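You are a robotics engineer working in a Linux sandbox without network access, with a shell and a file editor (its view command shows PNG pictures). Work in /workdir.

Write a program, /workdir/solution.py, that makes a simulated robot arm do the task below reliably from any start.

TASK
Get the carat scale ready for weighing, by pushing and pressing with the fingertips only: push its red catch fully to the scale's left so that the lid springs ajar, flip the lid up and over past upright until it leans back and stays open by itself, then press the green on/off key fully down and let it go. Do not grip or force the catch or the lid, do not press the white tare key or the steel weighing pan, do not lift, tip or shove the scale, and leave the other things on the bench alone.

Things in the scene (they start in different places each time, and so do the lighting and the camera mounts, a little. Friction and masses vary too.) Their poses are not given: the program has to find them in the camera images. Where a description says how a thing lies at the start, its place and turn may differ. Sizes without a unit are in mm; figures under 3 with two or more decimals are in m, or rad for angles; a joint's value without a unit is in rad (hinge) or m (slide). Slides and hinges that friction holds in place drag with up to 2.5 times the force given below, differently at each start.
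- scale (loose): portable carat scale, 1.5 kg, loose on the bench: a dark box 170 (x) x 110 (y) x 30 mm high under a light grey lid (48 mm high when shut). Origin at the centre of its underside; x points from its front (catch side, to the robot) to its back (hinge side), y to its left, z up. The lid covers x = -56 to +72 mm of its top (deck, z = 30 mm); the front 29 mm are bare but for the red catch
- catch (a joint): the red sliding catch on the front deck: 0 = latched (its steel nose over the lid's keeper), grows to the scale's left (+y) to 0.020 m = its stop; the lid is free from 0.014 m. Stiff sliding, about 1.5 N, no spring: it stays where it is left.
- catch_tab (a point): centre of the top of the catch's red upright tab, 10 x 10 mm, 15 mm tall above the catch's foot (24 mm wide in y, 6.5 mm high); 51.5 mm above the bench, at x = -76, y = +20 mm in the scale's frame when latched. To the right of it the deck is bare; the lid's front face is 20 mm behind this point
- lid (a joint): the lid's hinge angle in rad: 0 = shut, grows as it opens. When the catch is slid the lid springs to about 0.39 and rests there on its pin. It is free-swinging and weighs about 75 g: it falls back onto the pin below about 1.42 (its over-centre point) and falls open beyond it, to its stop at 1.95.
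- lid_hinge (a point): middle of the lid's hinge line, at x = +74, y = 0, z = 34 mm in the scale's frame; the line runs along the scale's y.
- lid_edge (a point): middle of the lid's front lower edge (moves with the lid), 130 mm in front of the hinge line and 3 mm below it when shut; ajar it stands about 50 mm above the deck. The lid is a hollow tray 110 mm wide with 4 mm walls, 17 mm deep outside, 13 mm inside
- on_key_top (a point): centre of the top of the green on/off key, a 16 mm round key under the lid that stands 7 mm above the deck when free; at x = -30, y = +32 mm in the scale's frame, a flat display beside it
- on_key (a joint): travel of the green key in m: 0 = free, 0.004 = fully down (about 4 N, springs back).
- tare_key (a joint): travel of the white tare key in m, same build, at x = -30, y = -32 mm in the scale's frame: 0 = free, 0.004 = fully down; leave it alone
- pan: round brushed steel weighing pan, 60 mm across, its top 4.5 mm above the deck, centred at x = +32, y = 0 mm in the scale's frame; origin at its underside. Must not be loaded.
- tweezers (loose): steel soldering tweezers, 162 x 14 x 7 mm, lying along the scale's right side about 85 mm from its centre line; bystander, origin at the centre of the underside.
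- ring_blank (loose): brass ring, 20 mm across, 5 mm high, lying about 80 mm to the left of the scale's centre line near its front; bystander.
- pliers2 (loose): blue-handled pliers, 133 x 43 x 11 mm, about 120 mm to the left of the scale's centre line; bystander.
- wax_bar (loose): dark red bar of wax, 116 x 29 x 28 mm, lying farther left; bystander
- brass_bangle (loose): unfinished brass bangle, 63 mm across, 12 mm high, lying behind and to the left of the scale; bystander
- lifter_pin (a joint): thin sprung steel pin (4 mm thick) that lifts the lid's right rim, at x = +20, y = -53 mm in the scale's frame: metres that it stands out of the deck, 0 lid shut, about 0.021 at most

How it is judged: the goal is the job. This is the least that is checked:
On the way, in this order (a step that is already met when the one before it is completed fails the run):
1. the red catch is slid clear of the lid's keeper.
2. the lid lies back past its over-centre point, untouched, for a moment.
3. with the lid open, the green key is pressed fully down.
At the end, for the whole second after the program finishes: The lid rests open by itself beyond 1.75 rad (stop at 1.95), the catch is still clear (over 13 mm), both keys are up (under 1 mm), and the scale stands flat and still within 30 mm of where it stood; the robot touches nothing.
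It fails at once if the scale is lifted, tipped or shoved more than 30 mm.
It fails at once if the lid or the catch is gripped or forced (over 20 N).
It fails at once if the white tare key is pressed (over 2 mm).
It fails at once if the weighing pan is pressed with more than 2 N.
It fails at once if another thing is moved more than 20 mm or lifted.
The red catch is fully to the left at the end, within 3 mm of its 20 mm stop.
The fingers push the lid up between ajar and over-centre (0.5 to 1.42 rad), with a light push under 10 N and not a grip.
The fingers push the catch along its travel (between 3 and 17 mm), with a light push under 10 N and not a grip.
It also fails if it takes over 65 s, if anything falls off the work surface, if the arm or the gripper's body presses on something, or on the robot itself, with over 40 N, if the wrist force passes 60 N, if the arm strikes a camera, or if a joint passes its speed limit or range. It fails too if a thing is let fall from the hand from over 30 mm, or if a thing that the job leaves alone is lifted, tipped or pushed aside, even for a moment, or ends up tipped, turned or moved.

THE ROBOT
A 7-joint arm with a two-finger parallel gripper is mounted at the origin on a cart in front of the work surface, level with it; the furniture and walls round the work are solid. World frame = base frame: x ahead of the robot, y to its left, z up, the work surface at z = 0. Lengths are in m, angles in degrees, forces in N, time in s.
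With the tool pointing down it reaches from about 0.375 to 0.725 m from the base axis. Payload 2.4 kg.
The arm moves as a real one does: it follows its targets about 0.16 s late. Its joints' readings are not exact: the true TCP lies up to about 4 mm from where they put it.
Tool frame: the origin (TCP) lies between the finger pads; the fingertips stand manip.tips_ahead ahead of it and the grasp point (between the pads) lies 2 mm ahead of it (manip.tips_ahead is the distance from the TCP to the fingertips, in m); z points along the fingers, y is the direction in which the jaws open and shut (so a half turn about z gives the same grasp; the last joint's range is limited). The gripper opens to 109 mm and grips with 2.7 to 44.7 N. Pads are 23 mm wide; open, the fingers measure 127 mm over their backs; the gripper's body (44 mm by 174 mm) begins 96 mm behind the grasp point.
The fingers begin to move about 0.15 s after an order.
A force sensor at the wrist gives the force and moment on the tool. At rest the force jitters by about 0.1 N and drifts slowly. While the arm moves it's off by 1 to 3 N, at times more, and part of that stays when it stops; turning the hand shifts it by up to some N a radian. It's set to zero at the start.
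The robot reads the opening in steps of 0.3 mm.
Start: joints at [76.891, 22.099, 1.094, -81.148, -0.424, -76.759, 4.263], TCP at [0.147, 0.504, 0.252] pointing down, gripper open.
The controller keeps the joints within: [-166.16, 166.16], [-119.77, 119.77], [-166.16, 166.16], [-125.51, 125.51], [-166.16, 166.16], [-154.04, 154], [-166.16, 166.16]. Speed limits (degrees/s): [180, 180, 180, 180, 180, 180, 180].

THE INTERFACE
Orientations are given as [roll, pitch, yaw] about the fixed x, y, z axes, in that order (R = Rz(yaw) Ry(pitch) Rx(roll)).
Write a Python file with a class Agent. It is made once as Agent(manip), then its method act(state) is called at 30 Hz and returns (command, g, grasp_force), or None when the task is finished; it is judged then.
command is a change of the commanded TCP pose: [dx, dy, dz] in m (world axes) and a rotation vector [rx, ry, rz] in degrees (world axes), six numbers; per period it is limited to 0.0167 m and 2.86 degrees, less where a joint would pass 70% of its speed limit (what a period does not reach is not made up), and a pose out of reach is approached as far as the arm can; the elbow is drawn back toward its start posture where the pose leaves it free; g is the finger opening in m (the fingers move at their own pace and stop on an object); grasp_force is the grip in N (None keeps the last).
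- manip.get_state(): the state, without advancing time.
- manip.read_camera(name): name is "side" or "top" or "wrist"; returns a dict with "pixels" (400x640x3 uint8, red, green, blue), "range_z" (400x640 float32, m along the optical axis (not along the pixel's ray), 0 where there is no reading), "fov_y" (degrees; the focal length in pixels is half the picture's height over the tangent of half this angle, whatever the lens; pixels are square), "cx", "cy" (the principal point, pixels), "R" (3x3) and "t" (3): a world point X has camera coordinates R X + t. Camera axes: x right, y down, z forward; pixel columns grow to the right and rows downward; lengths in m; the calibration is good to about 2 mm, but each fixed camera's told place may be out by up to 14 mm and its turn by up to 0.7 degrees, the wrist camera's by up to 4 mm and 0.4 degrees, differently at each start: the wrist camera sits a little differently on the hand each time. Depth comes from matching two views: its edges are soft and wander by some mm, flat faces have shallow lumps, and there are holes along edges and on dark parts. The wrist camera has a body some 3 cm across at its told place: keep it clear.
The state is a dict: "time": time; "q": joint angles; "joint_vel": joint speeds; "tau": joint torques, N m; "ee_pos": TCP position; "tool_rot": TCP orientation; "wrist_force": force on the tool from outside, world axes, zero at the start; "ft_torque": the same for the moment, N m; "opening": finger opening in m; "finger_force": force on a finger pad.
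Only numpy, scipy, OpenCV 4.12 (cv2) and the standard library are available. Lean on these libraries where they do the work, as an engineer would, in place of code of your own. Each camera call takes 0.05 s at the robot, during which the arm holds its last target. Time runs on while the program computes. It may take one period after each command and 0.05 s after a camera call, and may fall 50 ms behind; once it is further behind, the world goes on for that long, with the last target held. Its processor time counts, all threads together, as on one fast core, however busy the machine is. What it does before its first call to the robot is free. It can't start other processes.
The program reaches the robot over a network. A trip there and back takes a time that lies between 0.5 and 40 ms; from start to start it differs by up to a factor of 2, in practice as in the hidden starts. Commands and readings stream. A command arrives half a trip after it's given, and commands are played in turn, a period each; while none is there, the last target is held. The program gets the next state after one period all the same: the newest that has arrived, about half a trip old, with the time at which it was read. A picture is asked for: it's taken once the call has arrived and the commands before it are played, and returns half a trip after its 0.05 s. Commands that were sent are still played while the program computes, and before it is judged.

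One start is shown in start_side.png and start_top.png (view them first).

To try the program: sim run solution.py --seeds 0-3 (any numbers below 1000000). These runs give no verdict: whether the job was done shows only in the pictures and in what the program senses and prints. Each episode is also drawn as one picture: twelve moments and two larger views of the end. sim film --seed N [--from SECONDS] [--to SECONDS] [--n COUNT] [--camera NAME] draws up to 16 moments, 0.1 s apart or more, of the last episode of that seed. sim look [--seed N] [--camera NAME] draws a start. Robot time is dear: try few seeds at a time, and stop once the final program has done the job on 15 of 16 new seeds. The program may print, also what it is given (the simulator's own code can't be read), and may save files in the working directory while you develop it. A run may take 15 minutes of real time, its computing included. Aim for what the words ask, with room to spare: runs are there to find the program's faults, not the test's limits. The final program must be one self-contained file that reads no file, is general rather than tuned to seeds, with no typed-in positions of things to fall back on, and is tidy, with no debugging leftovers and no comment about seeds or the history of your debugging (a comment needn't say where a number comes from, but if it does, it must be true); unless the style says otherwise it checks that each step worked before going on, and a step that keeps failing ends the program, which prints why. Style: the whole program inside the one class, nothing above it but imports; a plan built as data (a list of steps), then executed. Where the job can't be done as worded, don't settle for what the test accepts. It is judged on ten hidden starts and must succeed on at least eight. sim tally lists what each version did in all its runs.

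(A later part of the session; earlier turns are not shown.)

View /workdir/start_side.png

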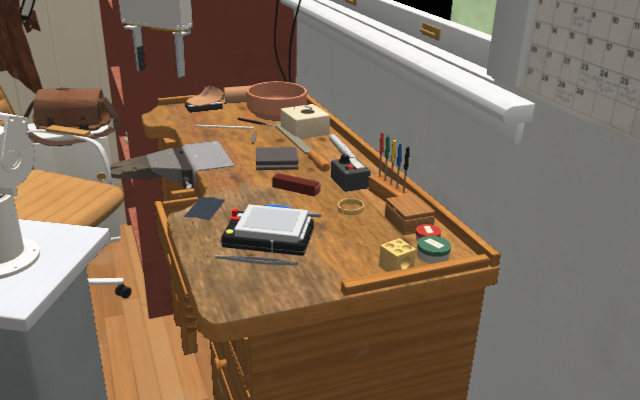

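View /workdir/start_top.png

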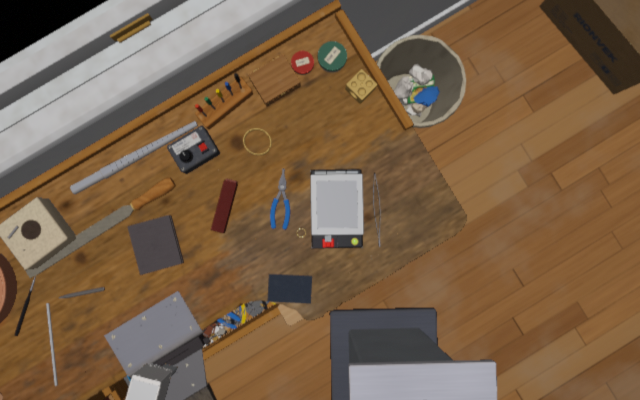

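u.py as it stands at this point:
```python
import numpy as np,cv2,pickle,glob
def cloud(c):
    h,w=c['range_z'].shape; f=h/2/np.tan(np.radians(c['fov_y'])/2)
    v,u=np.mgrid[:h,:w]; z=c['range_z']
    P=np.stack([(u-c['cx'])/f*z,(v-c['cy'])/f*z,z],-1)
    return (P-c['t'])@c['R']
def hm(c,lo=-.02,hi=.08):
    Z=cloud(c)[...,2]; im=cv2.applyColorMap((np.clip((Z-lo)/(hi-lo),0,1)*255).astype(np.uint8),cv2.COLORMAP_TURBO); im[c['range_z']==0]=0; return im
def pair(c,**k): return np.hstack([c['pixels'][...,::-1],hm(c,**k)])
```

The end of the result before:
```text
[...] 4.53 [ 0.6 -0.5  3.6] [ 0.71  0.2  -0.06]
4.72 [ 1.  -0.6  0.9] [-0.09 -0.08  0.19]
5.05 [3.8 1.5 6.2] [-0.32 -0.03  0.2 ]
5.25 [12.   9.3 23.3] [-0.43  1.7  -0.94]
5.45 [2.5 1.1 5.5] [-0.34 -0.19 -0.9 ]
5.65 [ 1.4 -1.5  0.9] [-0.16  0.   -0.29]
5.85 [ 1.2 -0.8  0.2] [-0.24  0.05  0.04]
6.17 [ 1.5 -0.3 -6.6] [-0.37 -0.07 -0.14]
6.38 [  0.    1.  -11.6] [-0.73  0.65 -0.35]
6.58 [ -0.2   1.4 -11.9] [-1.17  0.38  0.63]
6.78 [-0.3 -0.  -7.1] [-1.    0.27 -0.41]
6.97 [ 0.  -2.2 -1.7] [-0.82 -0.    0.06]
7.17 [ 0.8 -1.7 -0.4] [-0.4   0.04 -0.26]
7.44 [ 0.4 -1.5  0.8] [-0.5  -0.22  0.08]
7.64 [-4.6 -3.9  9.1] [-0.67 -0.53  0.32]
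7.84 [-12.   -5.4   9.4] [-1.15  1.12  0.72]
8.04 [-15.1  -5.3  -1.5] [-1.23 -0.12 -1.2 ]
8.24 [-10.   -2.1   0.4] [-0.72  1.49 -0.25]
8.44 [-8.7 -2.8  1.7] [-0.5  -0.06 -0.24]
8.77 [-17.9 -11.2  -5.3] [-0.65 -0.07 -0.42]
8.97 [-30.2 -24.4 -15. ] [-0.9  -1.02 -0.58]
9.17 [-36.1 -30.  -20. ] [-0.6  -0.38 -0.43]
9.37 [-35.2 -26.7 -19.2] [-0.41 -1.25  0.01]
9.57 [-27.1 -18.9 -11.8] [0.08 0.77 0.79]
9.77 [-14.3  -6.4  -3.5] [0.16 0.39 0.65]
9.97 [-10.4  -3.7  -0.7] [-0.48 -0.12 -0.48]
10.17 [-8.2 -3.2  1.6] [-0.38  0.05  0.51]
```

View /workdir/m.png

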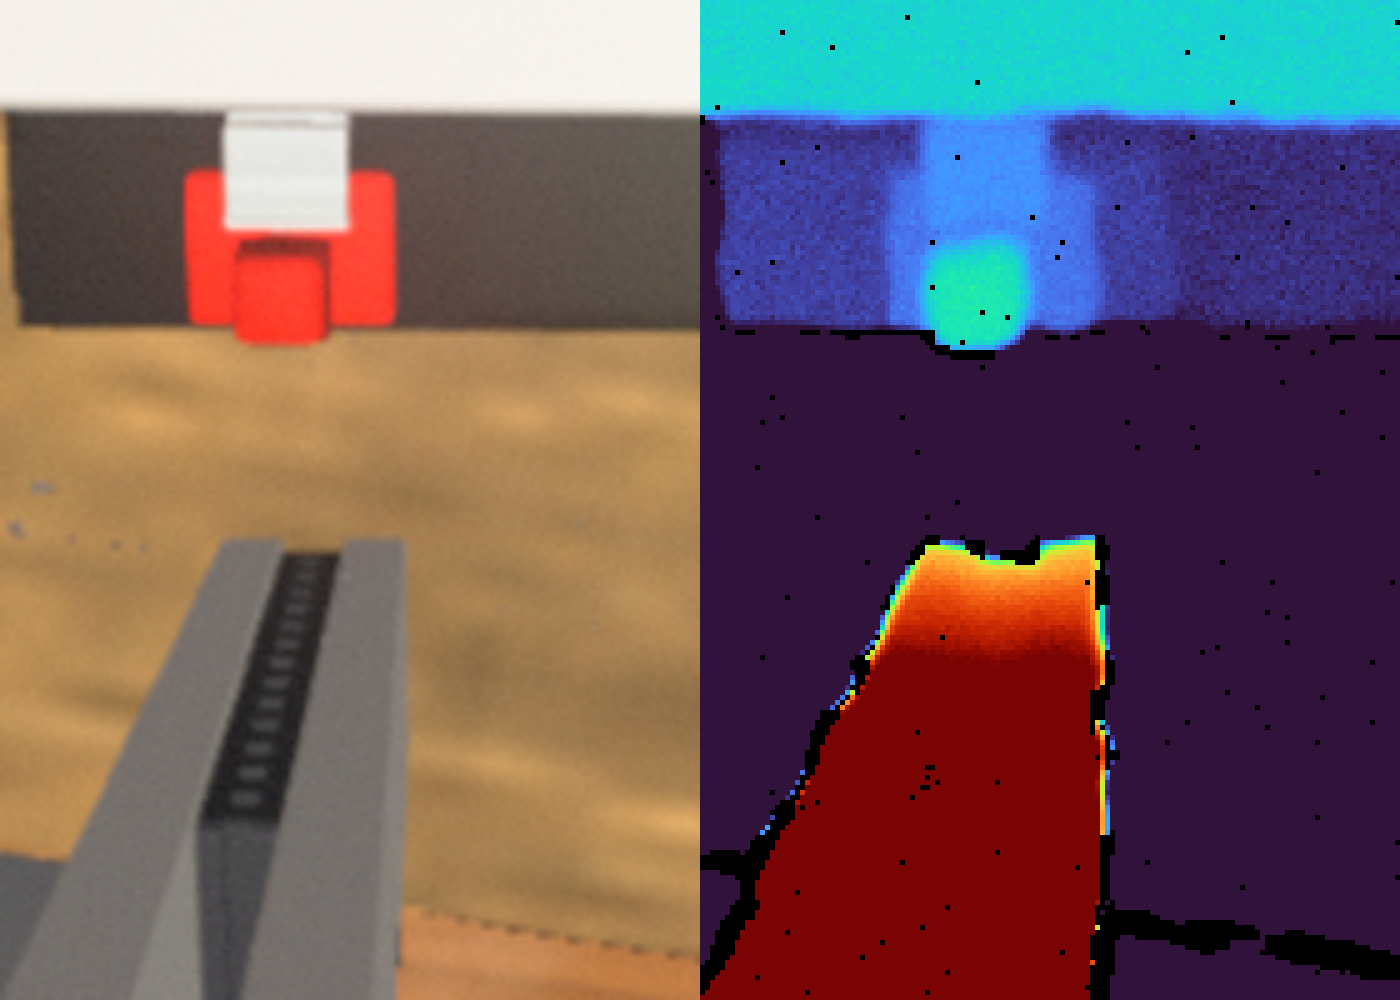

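```bash
cd /workdir; cat > kin2.py <<'E'
from u import *
from scipy.spatial.transform import Rotation as Rot
log,p=pickle.load(open(sorted(glob.glob('data/p1*'))[0],'rb'))
L=log
Q=np.radians([l['q'] for l in L]);P=np.array([l['ee_pos'] for l in L])
sg=(1,1,1,-1,1,-1,1)
Rs=[];r=Rot.identity(len(Q))
for i,a in enumerate('zyzyzyz'):
    r=r*Rot.from_euler(a,sg[i]*Q[:,i:i+1]);Rs.append(r)
cols=[np.tile([0,0,1.],(len(Q),1))];nm=['0z']
for i in range(7):
    for j in ([0,1] if i%2==0 else [0,2]):
        cols.append(Rs[i].apply(np.eye(3)[j]));nm.append(f'{i+1}'+'xyz'[j])
A=np.stack([c.ravel() for c in cols],1);x=np.linalg.lstsq(A,P.ravel(),rcond=None)[0];print(dict(zip(nm,x.round(4).tolist())),np.abs(A@x-P.ravel()).max())
E
python kin2.py
```

```text
{'0z': 0.2257, '1x': -0.0, '1y': 0.0637, '2x': 0.0, '2z': 0.4676, '3x': 0.0, '3y': -0.0632, '4x': 0.0, '4z': 0.356, '5x': 0.0, '5y': -0.0361, '6x': -0.0, '6z': 0.3245, '7x': 0.0, '7y': 0.0} 1.4988010832439613e-15
```

```bash
cd /workdir; cat > solution.py <<'E'
import cv2
import numpy as np
from scipy.ndimage import gaussian_filter1d, map_coordinates, uniform_filter1d
from scipy.optimize import least_squares
from scipy.spatial.transform import Rotation, Slerp


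class Agent:
    """Gets the carat scale ready: slide the catch, flip the lid, press the green key.

    The fingers stay shut and serve as one blunt tip. Positions are in metres in the
    scale's frame (x to its hinge, y to its left, z up) unless called world or tool.
    Each step is a generator that yields one command per period, checks its own
    result and raises StepFailed if that is not as it should be.
    """

    class StepFailed(Exception):
        pass

    RATE = 30.0
    ATTEMPTS = 3
    DEADLINE = 60.0
    GRIP_FORCE = 10.0
    BUMP_FORCE = 8.0

    # The scale.
    LID_FRONT, LID_BACK, LID_HALF_WIDTH, LID_TOP, LID_RIM = -0.056, 0.072, 0.055, 0.048, 0.031
    HINGE = np.array([0.074, 0.0, 0.034])
    LID_AJAR, LID_RELEASE, LID_OPEN_MIN = 0.39, 1.62, 1.78
    TAB = np.array([-0.076, 0.020, 0.0515])
    TAB_HALF_WIDTH, FOOT_TOP, CATCH_TRAVEL = 0.005, 0.0365, 0.020
    KEY = np.array([-0.030, 0.032, 0.037])
    KEY_TRAVEL = 0.004

    # Half sizes of the shut fingertips along the tool's x and y.
    TIP_HALF_X, TIP_HALF_Y = 0.012, 0.0093

    # Fingertip places from which the wrist camera looks.
    VIEW_WHOLE = np.array([-0.060, 0.015, 0.220])
    VIEW_CATCH = np.array([-0.090, 0.035, 0.125])
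    VIEW_INSIDE = np.array([-0.020, 0.020, 0.205])

    def __init__(self, manip):
        self.manip = manip
        self.state = None
        self.target_pos = self.target_rot = None  # commanded fingertip pose, world
        self.origin = self.yaw = None  # the scale's pose, world
        self.camera_shift = np.zeros(3)  # wrist camera's mounting error, tool frame
        self.catch = 0.0
        self.key = None
        self.plan = [
            ("find the scale", self.find_scale),
            ("calibrate the wrist camera", self.calibrate_camera),
            ("measure the scale", self.measure_scale),
            ("slide the catch", self.slide_catch),
            ("flip the lid", self.flip_lid),
            ("press the green key", self.press_key),
            ("check the result", self.check_result),
        ]
        self.commands = self.execute()

    # ---------------------------------------------------------------- execution

    def act(self, state):
        self.state = state
        if self.target_pos is None:
            self.target_pos, self.target_rot = self.tip_pose()
        command = next(self.commands, None)
        return None if command is None else (command, 0.0, self.GRIP_FORCE)

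    def execute(self):
        for name, step in self.plan:
            for attempt in range(1, self.ATTEMPTS + 1):
                try:
                    yield from step()
                    break
                except self.StepFailed as failure:
                    print(f"{name}, attempt {attempt}: {failure}")
                    yield from self.withdraw()
                    if attempt == self.ATTEMPTS or self.state["time"] > self.DEADLINE:
                        print(f"Stopped: could not {name}: {failure}")
                        return
        print("The scale is ready.")

    def require(self, condition, complaint):
        if not condition:
            raise self.StepFailed(complaint)

    # -------------------------------------------------------------------- steps

    def find_scale(self):
        """Rough pose from the top camera: a pale, lid-sized plateau with red at one end."""
        yield from self.wait(0.1)
        view = self.look("top")
        points, hsv = view["points"], view["hsv"]
        plateau = (np.abs(points[..., 2] - self.LID_TOP) < 0.025) & self.pale(hsv)
        plateau = cv2.morphologyEx(plateau.astype(np.uint8), cv2.MORPH_OPEN, np.ones((5, 5)))
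        count, labels, stats, _ = cv2.connectedComponentsWithStats(plateau)
        red = points[self.red(hsv) & (np.abs(points[..., 2] - self.FOOT_TOP) < 0.03)][:, :2]
        lid_size = [2 * self.LID_HALF_WIDTH, self.LID_BACK - self.LID_FRONT]
        lid_middle = (self.LID_BACK + self.LID_FRONT) / 2
        candidates = []
        for label in range(1, count):
            if stats[label, cv2.CC_STAT_AREA] < 500:
                continue
            centre, size, angle = cv2.minAreaRect(points[labels == label][:, :2].astype(np.float32))
            misfit = np.abs(np.sort(size) - lid_size).max()
            for yaw in np.radians(angle + 90 * np.arange(4)):
                turn = Rotation.from_euler("z", yaw)
                origin = np.r_[centre, 0] - turn.apply([lid_middle, 0, 0])
                tab = (origin + turn.apply(self.TAB))[:2]
                red_pixels = np.sum(np.linalg.norm(red - tab, axis=1) < 0.022)
                if misfit < 0.03 and red_pixels >= 10:
                    candidates.append((misfit, yaw, origin))
        self.require(candidates, "no pale lid with a red catch in the top picture")
        _, self.yaw, self.origin = min(candidates, key=lambda candidate: candidate[0])

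    def calibrate_camera(self):
        """Shift the wrist camera's told place so that it sees the fingertips where they are."""
        yield from self.move(self.VIEW_WHOLE, speed=0.25)
        self.require(self.state["opening"] < 0.002, "the fingers did not shut")
        self.camera_shift = np.zeros(3)
        shift = np.array([self.TIP_HALF_X, 0, 0]) - self.fingertip_edge(self.look("wrist"))
        print("DBG shift", shift.round(4))
        self.require(np.linalg.norm(shift) < 0.012, "the fingertips are not where they should be")
        self.camera_shift = shift

    def measure_scale(self):
        """Fit the shut lid from high up, then again from close by, and find the catch."""
        for place in (self.VIEW_WHOLE, self.VIEW_CATCH):
            yield from self.move(place)
            view = self.look("wrist")
            self.fit_lid(view, 0.0)
        self.catch = self.catch_position(view)
        self.require(abs(self.catch) < 0.004, "the catch is not where the lid's outline puts it")

    def slide_catch(self):
        """Push the tab leftwards with the back of one finger until the stop is felt."""
        # Standing a little forward of the tab keeps the fingers clear of the springing lid.
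        x, z = self.TAB[0] - 0.004, (self.FOOT_TOP + self.TAB[2]) / 2 - 0.0005
        touch = self.TAB[1] - self.TAB_HALF_WIDTH - self.TIP_HALF_Y
        start, stop = touch + self.catch - 0.007, touch + self.CATCH_TRAVEL
        yield from self.move([x, start, self.TAB[2] + 0.015], exact=True)
        yield from self.move([x, start, z], speed=0.04, exact=True)
        left = self.axes().apply([0, 1, 0])
        rest = yield from self.resting_force()
        sliding = yield from self.push(left, rest, stop - 0.004 - start, speed=0.010, limit=7.0)
        drag = np.median(sliding[-10:, 1])
        seating = yield from self.push(left, rest, 0.009, speed=0.003, limit=min(drag + 2.0, 7.0))
        print("DBG catch drag", drag.round(2), "peak", seating[:, 1].max().round(2), "y", ((self.tip()[1] - touch) * 1000).round(1))
        yield from self.move([x, self.tip()[1] - 0.005, z], speed=0.03, settle=0.1, guarded=False)
        yield from self.move([self.VIEW_CATCH[0], self.tip()[1], 0.09], settle=0.0)
        yield from self.move(self.VIEW_CATCH)
        view = self.look("wrist")
        angle = self.lid_angle(view)
        self.fit_lid(view, angle)
        self.catch = self.catch_position(view)
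        self.require(self.catch > self.CATCH_TRAVEL - 0.0015,
                     f"the catch stands at {self.catch * 1000:.1f} mm")
        self.require(angle > self.LID_AJAR - 0.08, f"the lid only rose to {angle:.2f} rad")

    def flip_lid(self):
        """Reach under the lid's right rim with the hand leaning, and carry it over the top.

        Reaching in from the front would fold the elbow beyond its range when the scale
        stands near. The hand is turned halfway towards the arm's own bearing, which
        keeps the wrist at an easy distance from the base.
        """
        bearing = np.arctan2(self.origin[1], self.origin[0])
        turn = np.angle(np.exp(1j * (bearing - self.yaw))) / 2
        lean = Rotation.from_euler("xz", [np.pi + np.radians(45), turn])
        # The rim rides on the upper finger's hinge-side edge, 20 mm from its end.
        contact = lean.apply([self.TIP_HALF_X, -self.TIP_HALF_Y, -0.020])

        def under_rim(angle):
            return self.lid_point([self.LID_FRONT + 0.016, -self.LID_HALF_WIDTH, self.LID_RIM], angle) - contact

        first = self.LID_AJAR - 0.06
        outside = under_rim(first) - [0, 0.035, 0]
        yield from self.move([outside[0] - 0.02, outside[1], self.VIEW_CATCH[2]], lean, settle=0.1)
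        yield from self.move(outside, lean, exact=True)
        yield from self.move(under_rim(first), lean, speed=0.05, settle=0.1)
        yield from self.follow(lambda s: (under_rim(first + s * (self.LID_RELEASE - first)), lean), 4.5)
        yield from self.wait(1.0)
        clear = under_rim(self.LID_RELEASE) + [-0.06, -0.01, 0.04]
        yield from self.move(clear, lean, settle=0.0)
        yield from self.move(self.VIEW_INSIDE)
        self.require_lid_open(self.look("wrist"))

    def press_key(self):
        """Press straight down until the key bottoms out, then let it go."""
        yield from self.move(self.VIEW_CATCH + [0.04, 0, 0])
        self.key = self.key_position(self.look("wrist"))
        yield from self.move(self.key + [0, 0, 0.020], exact=True)
        yield from self.move(self.key + [0, 0, 0.005], speed=0.04)
        down = np.array([0, 0, -1.0])
        rest = yield from self.resting_force()
        record = yield from self.push(down, rest, 0.016, speed=0.004, limit=7.0)
        yield from self.wait(0.4)
        force = (rest - self.state["wrist_force"]) @ down
        depth = self.key[2] - self.tip()[2]
        print("DBG key", force.round(2), (depth * 1000).round(1))
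        yield from self.move(self.key + [0, 0, 0.020], speed=0.04, settle=0.0, guarded=False)
        self.require(record[-1, 1] >= 7.0, "the key did not bottom out")
        self.require(abs(depth - self.KEY_TRAVEL) < 0.003, f"the fingers stopped {depth * 1000:.1f} mm down")

    def check_result(self):
        yield from self.move(self.VIEW_INSIDE)
        view = self.look("wrist")
        self.require_lid_open(view)
        self.require(np.linalg.norm(self.key_position(view) - self.key) < 0.006, "the scale has moved")

    def require_lid_open(self, view):
        angle = self.lid_angle(view)
        self.require(angle > self.LID_OPEN_MIN, f"the lid stands at {angle:.2f} rad")

    def withdraw(self):
        """Back the hand out along its fingers, which clears every contact the steps make."""
        if self.origin is not None:
            position, rotation = self.tip_pose()
            self.target_pos, self.target_rot = position, rotation
            attitude = self.axes().inv() * rotation
            if self.tip()[2] < self.VIEW_INSIDE[2] - 0.01:
                yield from self.move(self.tip() - attitude.apply([0, 0, 0.07]), attitude, speed=0.06, guarded=False)

    # ------------------------------------------------------------------- motion

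    def axes(self):
        return Rotation.from_euler("z", self.yaw)

    def to_scale(self, world):
        return (world - self.origin) @ self.axes().as_matrix()

    def tip_pose(self):
        """Measured fingertip position and tool rotation, world."""
        rotation = Rotation.from_euler("xyz", self.state["tool_rot"], degrees=True)
        return self.state["ee_pos"] + rotation.apply([0, 0, self.manip.tips_ahead]), rotation

    def tip(self):
        return self.to_scale(self.tip_pose()[0])

    def command(self, position, rotation):
        """The TCP increment that takes the commanded fingertip pose to this world pose."""
        ahead = [0, 0, self.manip.tips_ahead]
        shift = position - rotation.apply(ahead) - self.target_pos + self.target_rot.apply(ahead)
        turn = (rotation * self.target_rot.inv()).as_rotvec(degrees=True)
        self.target_pos, self.target_rot = position, rotation
        return np.r_[shift, turn]

    def wait(self, seconds):
        for _ in range(round(seconds * self.RATE)):
            yield np.zeros(6)

    def follow(self, path, seconds, guarded=True):
        """Ease along path(s) -> (fingertip place, attitude), s from 0 to 1; stop at a bump."""
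        before = self.state["wrist_force"]
        for s in np.linspace(0, 1, int(seconds * self.RATE) + 2)[1:]:
            place, attitude = path(s * s * (3 - 2 * s))
            yield self.command(self.origin + self.axes().apply(place), self.axes() * attitude)
            bump = np.linalg.norm(self.state["wrist_force"] - before)
            self.require(not guarded or bump < self.BUMP_FORCE, f"the hand met {bump:.0f} N")

    def move(self, place, attitude=None, speed=0.15, settle=0.5, exact=False, guarded=True):
        """Take the fingertips straight to a place; the hand points down unless told otherwise."""
        place = np.asarray(place, float)
        if attitude is None:
            attitude = Rotation.from_euler("x", np.pi)
        for _ in range(3):
            begin, held = self.to_scale(self.target_pos), self.axes().inv() * self.target_rot
            turning = Slerp([0, 1], Rotation.concatenate([held, attitude]))
            seconds = 1.5 * max(np.linalg.norm(place - begin) / speed, (attitude * held.inv()).magnitude() / 0.8)
            yield from self.follow(lambda s: (begin + s * (place - begin), turning(s)), seconds + 0.1, guarded)
            yield from self.wait(settle)
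            position, rotation = self.tip_pose()
            miss = np.linalg.norm(self.to_scale(position) - place)
            twist = (rotation.inv() * self.target_rot).magnitude()
            if not exact or (miss < 0.002 and twist < 0.03):
                return
            print("DBG miss", miss.round(4), twist.round(3))
            self.target_pos, self.target_rot = position, rotation
        raise self.StepFailed(f"the arm stops {miss * 1000:.0f} mm short of its goal")

    def resting_force(self):
        readings = []
        for command in self.wait(0.2):
            yield command
            readings.append(self.state["wrist_force"])
        return np.mean(readings, axis=0)

    def push(self, direction, rest, distance, speed, limit):
        """Creep along a world direction until the distance or the force limit is reached.

        Returns one row per period: the fingertips' measured advance and the resistance.
        """
        begin, record = self.tip_pose()[0], []
        for _ in range(max(1, round(distance / speed * self.RATE))):
            yield self.command(self.target_pos + direction * speed / self.RATE, self.target_rot)
            record.append([(self.tip_pose()[0] - begin) @ direction, (rest - self.state["wrist_force"]) @ direction])
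            if record[-1][1] >= limit:
                break
        return np.array(record)

    # --------------------------------------------------------------- perception

    def look(self, name):
        """A picture with its pixels' world rays and points (NaN where there is no depth)."""
        shot = self.manip.read_camera(name)
        depth = shot["range_z"]
        focal = depth.shape[0] / 2 / np.tan(np.radians(shot["fov_y"]) / 2)
        lens = np.array([[focal, 0, shot["cx"]], [0, focal, shot["cy"]], [0, 0, 1]])
        projection = lens @ shot["R"]
        eye = -shot["R"].T @ shot["t"]
        if name == "wrist":
            eye = eye + self.tip_pose()[1].apply(self.camera_shift)
        rows, columns = np.indices(depth.shape)
        rays = np.dstack([columns, rows, np.ones(depth.shape)]) @ np.linalg.inv(projection).T
        return {
            "rgb": shot["pixels"].astype(float),
            "hsv": cv2.cvtColor(shot["pixels"], cv2.COLOR_RGB2HSV),
            "projection": projection,
            "eye": eye,
            "rays": rays,
            "points": eye + rays * np.where(depth > 0, depth, np.nan)[..., None],
        }

    @staticmethod
    def pale(hsv):
        return (hsv[..., 1] < 60) & (hsv[..., 2] > 90)

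    @staticmethod
    def red(hsv):
        return ((hsv[..., 0] < 7) | (hsv[..., 0] > 172)) & (hsv[..., 1] > 140) & (hsv[..., 2] > 90)

    @staticmethod
    def green(hsv):
        return (hsv[..., 0] > 45) & (hsv[..., 0] < 90) & (hsv[..., 1] > 90) & (hsv[..., 2] > 60)

    def largest_blob(self, mask, least, what):
        count, labels, stats, _ = cv2.connectedComponentsWithStats(mask.astype(np.uint8))
        areas = stats[1:, cv2.CC_STAT_AREA]
        self.require(count > 1 and areas.max() >= least, f"{what} is not in the wrist picture")
        return labels == 1 + areas.argmax()

    def on_plane(self, view, rays, point, normal):
        """Where world rays meet a plane; the plane and the result are in the scale's frame."""
        eye, rays = self.to_scale(view["eye"]), rays @ self.axes().as_matrix()
        return eye + rays * (((point - eye) @ normal) / (rays @ normal))[..., None]

    def lid_point(self, shut, angle):
        """Where a point of the shut lid is once the lid has opened by this angle."""
        return self.HINGE + Rotation.from_euler("y", angle).apply(np.asarray(shut) - self.HINGE)

    def fingertip_edge(self, view):
        """Middle of the fingertips' camera-side edge as seen, in tool axes from the true tips."""
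        position, rotation = self.tip_pose()
        x, y, z = np.moveaxis((view["points"] - position) @ rotation.as_matrix(), -1, 0)
        face = (np.abs(x - self.TIP_HALF_X) < 0.008) & (np.abs(y) < 0.015) & (np.abs(z + 0.025) < 0.015)
        self.require(face.sum() > 200, "the fingers are not in the wrist picture")
        face_x = np.median(x[face])
        # Resample the picture on that face: the dark pads mark its middle, a colour step its end.
        step = 0.00025
        ys, zs = np.arange(-0.018, 0.018, step), np.arange(-0.030, 0.012, step)
        grid = np.dstack(np.broadcast_arrays(face_x, ys[None], zs[:, None]))
        image = (grid @ rotation.as_matrix().T + position - view["eye"]) @ view["projection"].T
        where = [image[..., 1] / image[..., 2], image[..., 0] / image[..., 2]]
        patch = np.dstack([map_coordinates(channel, where, order=1) for channel in np.moveaxis(view["rgb"], -1, 0)])
        brightness = uniform_filter1d(patch[zs < -0.012].mean(axis=(0, 2)), 24)
        near = np.abs(ys - np.median(y[face])) < 0.005
        middle = ys[near][brightness[near].argmin()]
        fingers = np.abs(np.abs(ys - middle) - 0.006) < 0.0015
        change = np.linalg.norm(gaussian_filter1d(patch[:, fingers], 3, axis=0, order=1), axis=2).mean(axis=1)
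        return np.array([face_x, middle, zs[np.argmax(change * (zs > -0.012))]])

    def fit_lid(self, view, angle):
        """Refine the scale's pose from the outline of the lid's top, shut or ajar."""
        normal = np.array([np.sin(angle), 0, np.cos(angle)])
        front = self.lid_point([self.LID_FRONT, 0, self.LID_TOP], angle)
        back = self.lid_point([self.LID_BACK, 0, self.LID_TOP], angle)
        points = self.to_scale(view["points"])
        height = (points - front) @ normal
        pale = self.pale(view["hsv"])
        middle = pale & (np.abs(points[..., :2]).max(axis=-1) < 0.035) & (np.abs(height) < 0.015)
        self.require(middle.sum() > 1000, "the lid is not in the wrist picture")
        lift = np.median(height[middle])
        # Depth says which pale region is the lid; its sharp edge comes from the colours.
        level = cv2.morphologyEx((np.abs(height - lift) < 0.004).astype(np.uint8), cv2.MORPH_OPEN, np.ones((3, 3)))
        bright = view["hsv"][..., 2] > 0.7 * np.median(view["hsv"][..., 2][middle])
        top = self.largest_blob(pale & bright & (cv2.dilate(level, np.ones((11, 11))) > 0), 5000, "the lid")
        contours, _ = cv2.findContours(top.astype(np.uint8), cv2.RETR_EXTERNAL, cv2.CHAIN_APPROX_NONE)
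        columns, rows = max(contours, key=len)[:, 0].T
        inside = (rows > 1) & (rows < top.shape[0] - 2) & (columns > 1) & (columns < top.shape[1] - 2)
        outline = self.on_plane(view, view["rays"][rows[inside], columns[inside]], front + lift * normal, normal)

        def distances(pose):
            x, y, _ = ((outline - [pose[0], pose[1], 0]) @ Rotation.from_euler("z", pose[2]).as_matrix()).T
            return np.max([front[0] - x, x - back[0], np.abs(y) - self.LID_HALF_WIDTH], axis=0)

        pose = least_squares(distances, np.zeros(3), loss="soft_l1", f_scale=0.001).x
        misfit = np.median(np.abs(distances(pose)))
        print("DBG fit", pose.round(4), lift.round(4), misfit.round(5), len(outline))
        self.require(misfit < 0.002, "the pale outline is not the lid's")
        self.origin = self.origin + self.axes().apply([pose[0], pose[1], lift if angle == 0 else 0])
        self.yaw += pose[2]

    def lid_angle(self, view):
        """The lid's angle, from the pale points on its broad face, outside or inside."""
        x, y, z = np.moveaxis(self.to_scale(view["points"]) - self.HINGE, -1, 0)
        radius = np.hypot(x, z)
        lid = self.pale(view["hsv"]) & (np.abs(y) < 0.04) & (np.abs(radius - 0.08) < 0.03) & (z > 0.010)
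        self.require(lid.sum() > 300, "the lid is not in the wrist picture")
        panel = self.LID_TOP - self.HINGE[2]
        angle = np.median(np.arctan2(z[lid], -x[lid]) - np.arcsin(panel / radius[lid]))
        print("DBG angle", angle.round(3), lid.sum())
        return angle

    def catch_position(self, view):
        """The catch's travel, from the two ends of its red foot."""
        spots = self.on_plane(view, view["rays"], np.array([0, 0, self.FOOT_TOP]), np.array([0, 0, 1.0]))
        near = (np.abs(spots[..., 0] - self.TAB[0]) < 0.015) & (np.abs(spots[..., 1] - 0.028) < 0.03)
        foot = self.largest_blob(self.red(view["hsv"]) & near, 150, "the catch")
        ends = np.percentile(spots[foot][:, 1], [2, 98])
        print("DBG catch", ends.round(4), (ends.mean() - self.TAB[1]).round(4))
        return ends.mean() - self.TAB[1]

    def key_position(self, view):
        """The centre of the green key's top."""
        spots = self.on_plane(view, view["rays"], self.KEY, np.array([0, 0, 1.0]))
        near = np.linalg.norm(spots - self.KEY, axis=-1) < 0.016
        key = self.largest_blob(self.green(view["hsv"]) & near, 80, "the green key")
        print("DBG keypos", spots[key].mean(axis=0).round(4), key.sum(), np.nanmedian(self.to_scale(view["points"][key])[:, 2]).round(4))
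        return spots[key].mean(axis=0)
E
cat > off.py <<'E'
from u import *
import time
from solution import Agent
log,p=pickle.load(open(sorted(glob.glob('data/p1*'))[0],'rb'))
class M:
    tips_ahead=.014
    def read_camera(s,n): return s.c
m=M();a=Agent(m);m.c=p['top'];list(a.find_scale());print(a.origin,np.degrees(a.yaw))
for k in ['a','b','b2','c','d']:
    m.c=p[k];a.state=p[k]['st'];a.camera_shift=np.zeros(3);t=time.time()
    e=a.fingertip_edge(a.look('wrist'));print(k,e.round(4));a.camera_shift=np.array([.012,0,0])-e
    v=a.look('wrist');a.fit_lid(v,0);a.lid_angle(v);a.catch_position(v);print(a.origin.round(4),np.degrees(a.yaw).round(2),time.time()-t)
E
python off.py
```

```text
[0.49862859 0.14902682 0.        ] 39.97624206542969
a [ 0.0088 -0.0022  0.0018]
DBG fit [-0.0016 -0.0151 -0.0032] 0.0012 0.00071 453
DBG angle 0.0 7681
DBG catch [0.0082 0.0321] 0.0002
[0.5071 0.1365 0.0012] 39.79 0.23882317543029785
b [ 0.0087 -0.0022  0.0015]
DBG fit [ 0.0002 -0.0006 -0.    ] -0.0001 0.00077 527
DBG angle 0.0 13964
DBG catch [0.0079 0.0317] -0.0002
[0.5077 0.1361 0.0011] 39.79 0.20667028427124023
b2 [ 0.0087 -0.0022  0.0015]
DBG fit [-0.      0.      0.0005] -0.0 0.00077 527
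DBG angle 0.0 13991
DBG catch [0.0079 0.0318] -0.0001
[0.5076 0.1361 0.0011] 39.82 0.10548806190490723
c [ 0.0086 -0.0022  0.0018]
DBG fit [-0.0001 -0.0004 -0.0012] 0.0003 0.00078 507
DBG angle 0.0 17829
DBG catch [0.0082 0.0316] -0.0001
[0.5078 0.1357 0.0014] 39.75 0.14653897285461426
d [ 0.0086 -0.0022  0.0053]
DBG fit [-0.0032  0.0004 -0.0027] 0.0034 0.00084 627
DBG angle 0.0 9071
DBG catch [0.0079 0.0316] -0.0002
[0.5051 0.134  0.0048] 39.6 0.11220145225524902
```

```bash
cd /workdir; sed -i 's/VIEW_WHOLE = np.array(\[-0.060/VIEW_WHOLE = np.array([-0.070/' solution.py
cat > wrap.txt <<'E'


import pickle, time as _t
_Base = Agent
class Agent(_Base):
    def __init__(s, m):
        s.log=[]; s.pics=[]; s.stepname=''
        class M:
            tips_ahead=m.tips_ahead
            def read_camera(_,n):
                c=m.read_camera(n); s.pics.append(dict(c,name=n,st=s.state,origin=s.origin,yaw=s.yaw,shift=s.camera_shift)); return c
        super().__init__(M())
        def named(n,f):
            def g():
                s.stepname=n; return f()
            return n,g
        s.plan=[named(*p) for p in s.plan]
    def act(s, st):
        r=super().act(st)
        if s.origin is not None: s.log.append(dict(st,step=s.stepname,tip=s.tip(),cmd=s.to_scale(s.target_pos),F=s.axes().inv().apply(st['wrist_force'])))
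        if r is None:
            print('DBG pose',s.origin.round(4),np.degrees(s.yaw).round(1),'qmin',np.min([l['q'] for l in s.log],0).round(),'qmax',np.max([l['q'] for l in s.log],0).round())
            pickle.dump((s.log,s.pics),open(f'data/r_{int(_t.time()*10)}.pkl','wb'))
        return r
E
cat solution.py wrap.txt > dev.py; sim run dev.py --seeds 1-1
```

```text
seed 1: stopped at 32.34 s: the program stopped with an error, or used up its computing time (32.34 s, 0.2 s of it while the program computed)
  peaks (forces smoothed over 0.04 s; joint_speed as a share of its limit): {'wrist_N': 5.41, 'joint_speed': 0.22}
  printed:
    Traceback (most recent call last):
      File "/workdir/dev.py", line 450, in act
        r=super().act(st)
      File "/workdir/dev.py", line 68, in act
        command = next(self.commands, None)
      File "/workdir/dev.py", line 75, in execute
        yield from step()
      File "/workdir/dev.py", line 181, in flip_lid
        yield from self.move(outside, lean, exact=True)
      File "/workdir/dev.py", line 279, in move
        print("DBG miss", miss.round(4), twist.round(3))
                                         ^^^^^^^^^^^
    AttributeError: 'float' object has no attribute 'round'
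    DBG shift [ 0.0034  0.0022 -0.0018]
    DBG fit [-0.0015 -0.0141 -0.0026] 0.0012 0.00077 545
    DBG fit [-0.0006 -0.0008 -0.0022] 0.0 0.00077 505
    DBG catch [0.0083 0.0316] -0.0
    DBG catch drag 2.66 peak 4.8 y 19.5
    DBG angle 0.384 13867
    DBG fit [-0.003   0.0003 -0.0021] -0.0 0.00064 563
    DBG catch [0.0282 0.0524] 0.0203
    flip the lid, attempt 1: the lid is not in the wrist picture
seed 1 drawn, picture: /workdir/pics/film_3_1.png
1 run
```

View /workdir/pics/film_3_1.png

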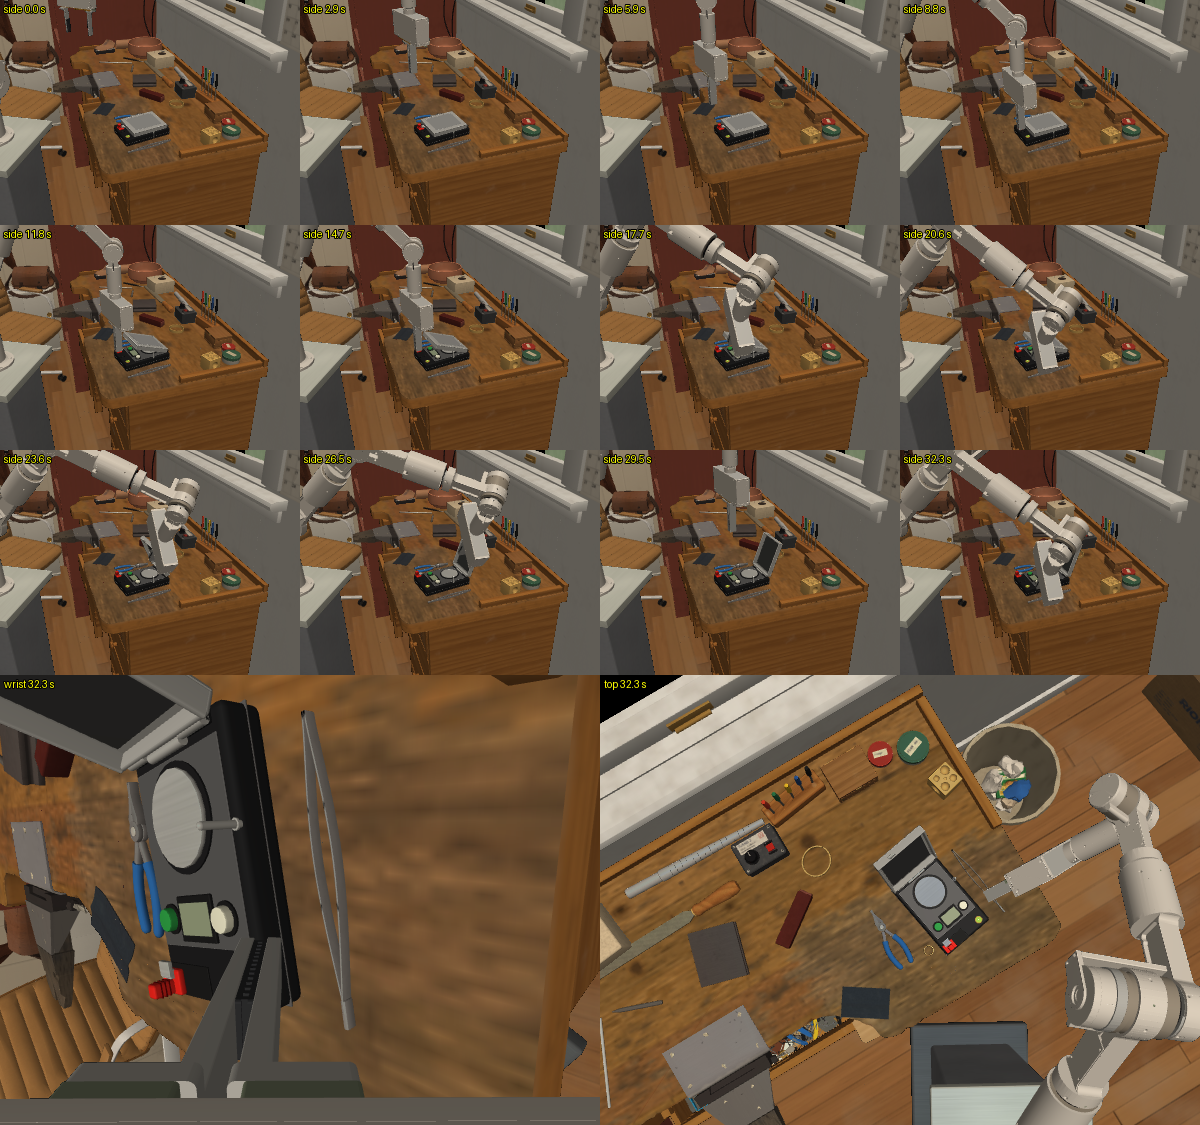

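```bash
cd /workdir; python - <<'E'
s=open('solution.py').read()
s=s.replace('twist.round(3)','round(twist,3)')
s=s.replace('''from the pale points on its broad face, outside or inside."""''','''from the points on its broad panel, outside or inside."""''')
s=s.replace('lid = self.pale(view["hsv"]) & (np.abs(y) < 0.04)','lid = (np.abs(y) < 0.045)')
s=s.replace('panel = self.LID_TOP - self.HINGE[2]','panel = self.LID_TOP - self.LID_WALL / 2 - self.HINGE[2]')
s=s.replace('''    HINGE = np''','''    LID_WALL = 0.004
    HINGE = np''')
s=s.replace('''        self.origin = self.origin + self.axes().apply([pose[0], pose[1], lift if angle == 0 else 0])
''','''        # An ajar lid shows its front face too, so only its sides can be trusted.
        shift = [pose[0], pose[1], lift] if angle == 0 else [0, pose[1], 0]
        self.origin = self.origin + self.axes().apply(shift)
''')
s=s.replace('''        self.fit_lid(view, angle)
        self.catch''','''        self.fit_lid(view, angle if angle > 0.1 else 0.0)
        self.catch''')
open('solution.py','w').write(s)
w=open('wrap.txt').read()
w=w.replace("        r=super().act(st)\n","        try: r=super().act(st)\n        except Exception:\n            import traceback; print(traceback.format_exc()); r=None\n")
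open('wrap.txt','w').write(w)
E
cat solution.py wrap.txt > dev.py; sim run dev.py --seeds 2-3
cat > plot.py <<'E'
from u import *
import sys
def panel(series,title,W=900,H=220):
    im=np.full((H,W,3),255,np.uint8)
    xs=np.concatenate([s[0] for s in series]);ys=np.concatenate([s[1] for s in series]);x0,x1,y0,y1=xs.min(),xs.max(),ys.min(),ys.max()
    X=lambda x:40+(x-x0)/(x1-x0)*(W-50);Y=lambda y:H-20-(y-y0)/(y1-y0+1e-9)*(H-40)
    for y in np.linspace(y0,y1,5): cv2.line(im,(40,int(Y(y))),(W,int(Y(y))),(220,)*3);cv2.putText(im,f'{y:.1f}',(0,int(Y(y))),0,.4,(0,0,0))
    for x in np.linspace(x0,x1,10): cv2.putText(im,f'{x:.1f}',(int(X(x))-15,H-4),0,.4,(0,0,0))
    for (x,y),c in zip(series,[(0,0,255),(0,150,0),(255,0,0)]): cv2.polylines(im,[np.c_[X(x),Y(y)].astype(np.int32)],False,c)
    cv2.putText(im,title,(50,12),0,.5,(0,0,0));return im
cols=[]
for f in sorted(glob.glob('data/r_*'))[-int(sys.argv[1]):]:
    log,p=pickle.load(open(f,'rb'));ims=[]
    for st in ['slide the catch','flip the lid','press the green key']:
        L=[l for l in log if l['step']==st] or log
        t=np.array([l['time'] for l in L]);F=np.array([l['F'] for l in L]);E=np.array([l['tip']-l['cmd'] for l in L])*1000
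        ims+=[panel([(t,F[:,i]) for i in range(3)],st+' F'),panel([(t,np.clip(E[:,i],-5,5)) for i in range(3)],'err',H=140)]
    cols.append(np.vstack(ims))
cv2.imwrite('m.png',np.hstack(cols))
E
python plot.py 2
```

View /workdir/m.png

```text
seed 2: ran (41.63 s, 0.07 s of it while the program computed)
  peaks (forces smoothed over 0.04 s; joint_speed as a share of its limit): {'wrist_N': 10.02, 'joint_speed': 0.53}
  printed:
    DBG shift [ 0.0045 -0.001  -0.0023]
    DBG fit [-0.009  -0.0067 -0.0168] -0.0005 0.00072 541
    DBG fit [-0.0004 -0.0006 -0.0024] 0.0004 0.00057 508
    DBG catch [0.0083 0.0316] -0.0001
    DBG catch drag 3.07 peak 5.26 y 20.2
    DBG angle 0.411 15417
    DBG fit [-0.0044 -0.0001 -0.0028] -0.0021 0.00051 542
    DBG catch [0.0279 0.0513] 0.0196
    DBG angle 1.912 6663
    DBG keypos [-0.0301  0.0324  0.037 ] 389 0.0356
    DBG miss 0.0022 0.004
    DBG key 9.96 4.3
    DBG angle 1.912 6329
    DBG keypos [-0.0303  0.0329  0.037 ] 230 0.0352
    The scale is ready.
    DBG pose [ 5.297e-01  1.202e-01 -1.000e-04] 336.4 qmin [ -27.   17.  -18. -111.   -1.  -77.  -47.] qmax [ 77.  38.  15. -81.  48. -45.  49.]
seed 3: stopped at 0.54 s: the program stopped with an error, or used up its computing time (0.54 s, 0.05 s of it while the program computed)
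  peaks (forces smoothed over 0.04 s; joint_speed as a share of its limit): {'wrist_N': 0.01, 'joint_speed': 0.0}
  printed:
    Traceback (most recent call last):
      File "/workdir/dev.py", line 458, in act
        print('DBG pose',s.origin.round(4),np.degrees(s.yaw).round(1),'qmin',np.min([l['q'] for l in s.log],0).round(),'qmax',np.max([l['q'] for l in s.log],0).round())
                         ^^^^^^^^^^^^^^
    AttributeError: 'NoneType' object has no attribute 'round'
    find the scale, attempt 1: no pale lid with a red catch in the top picture
    find the scale, attempt 2: no pale lid with a red catch in the top picture
    find the scale, attempt 3: no pale lid with a red catch in the top picture
    Stopped: could not find the scale: no pale lid with a red catch in the top picture
seed 2 drawn, picture: /workdir/pics/film_5_2.png
seed 3 drawn, picture: /workdir/pics/film_5_3.png
2 run
```

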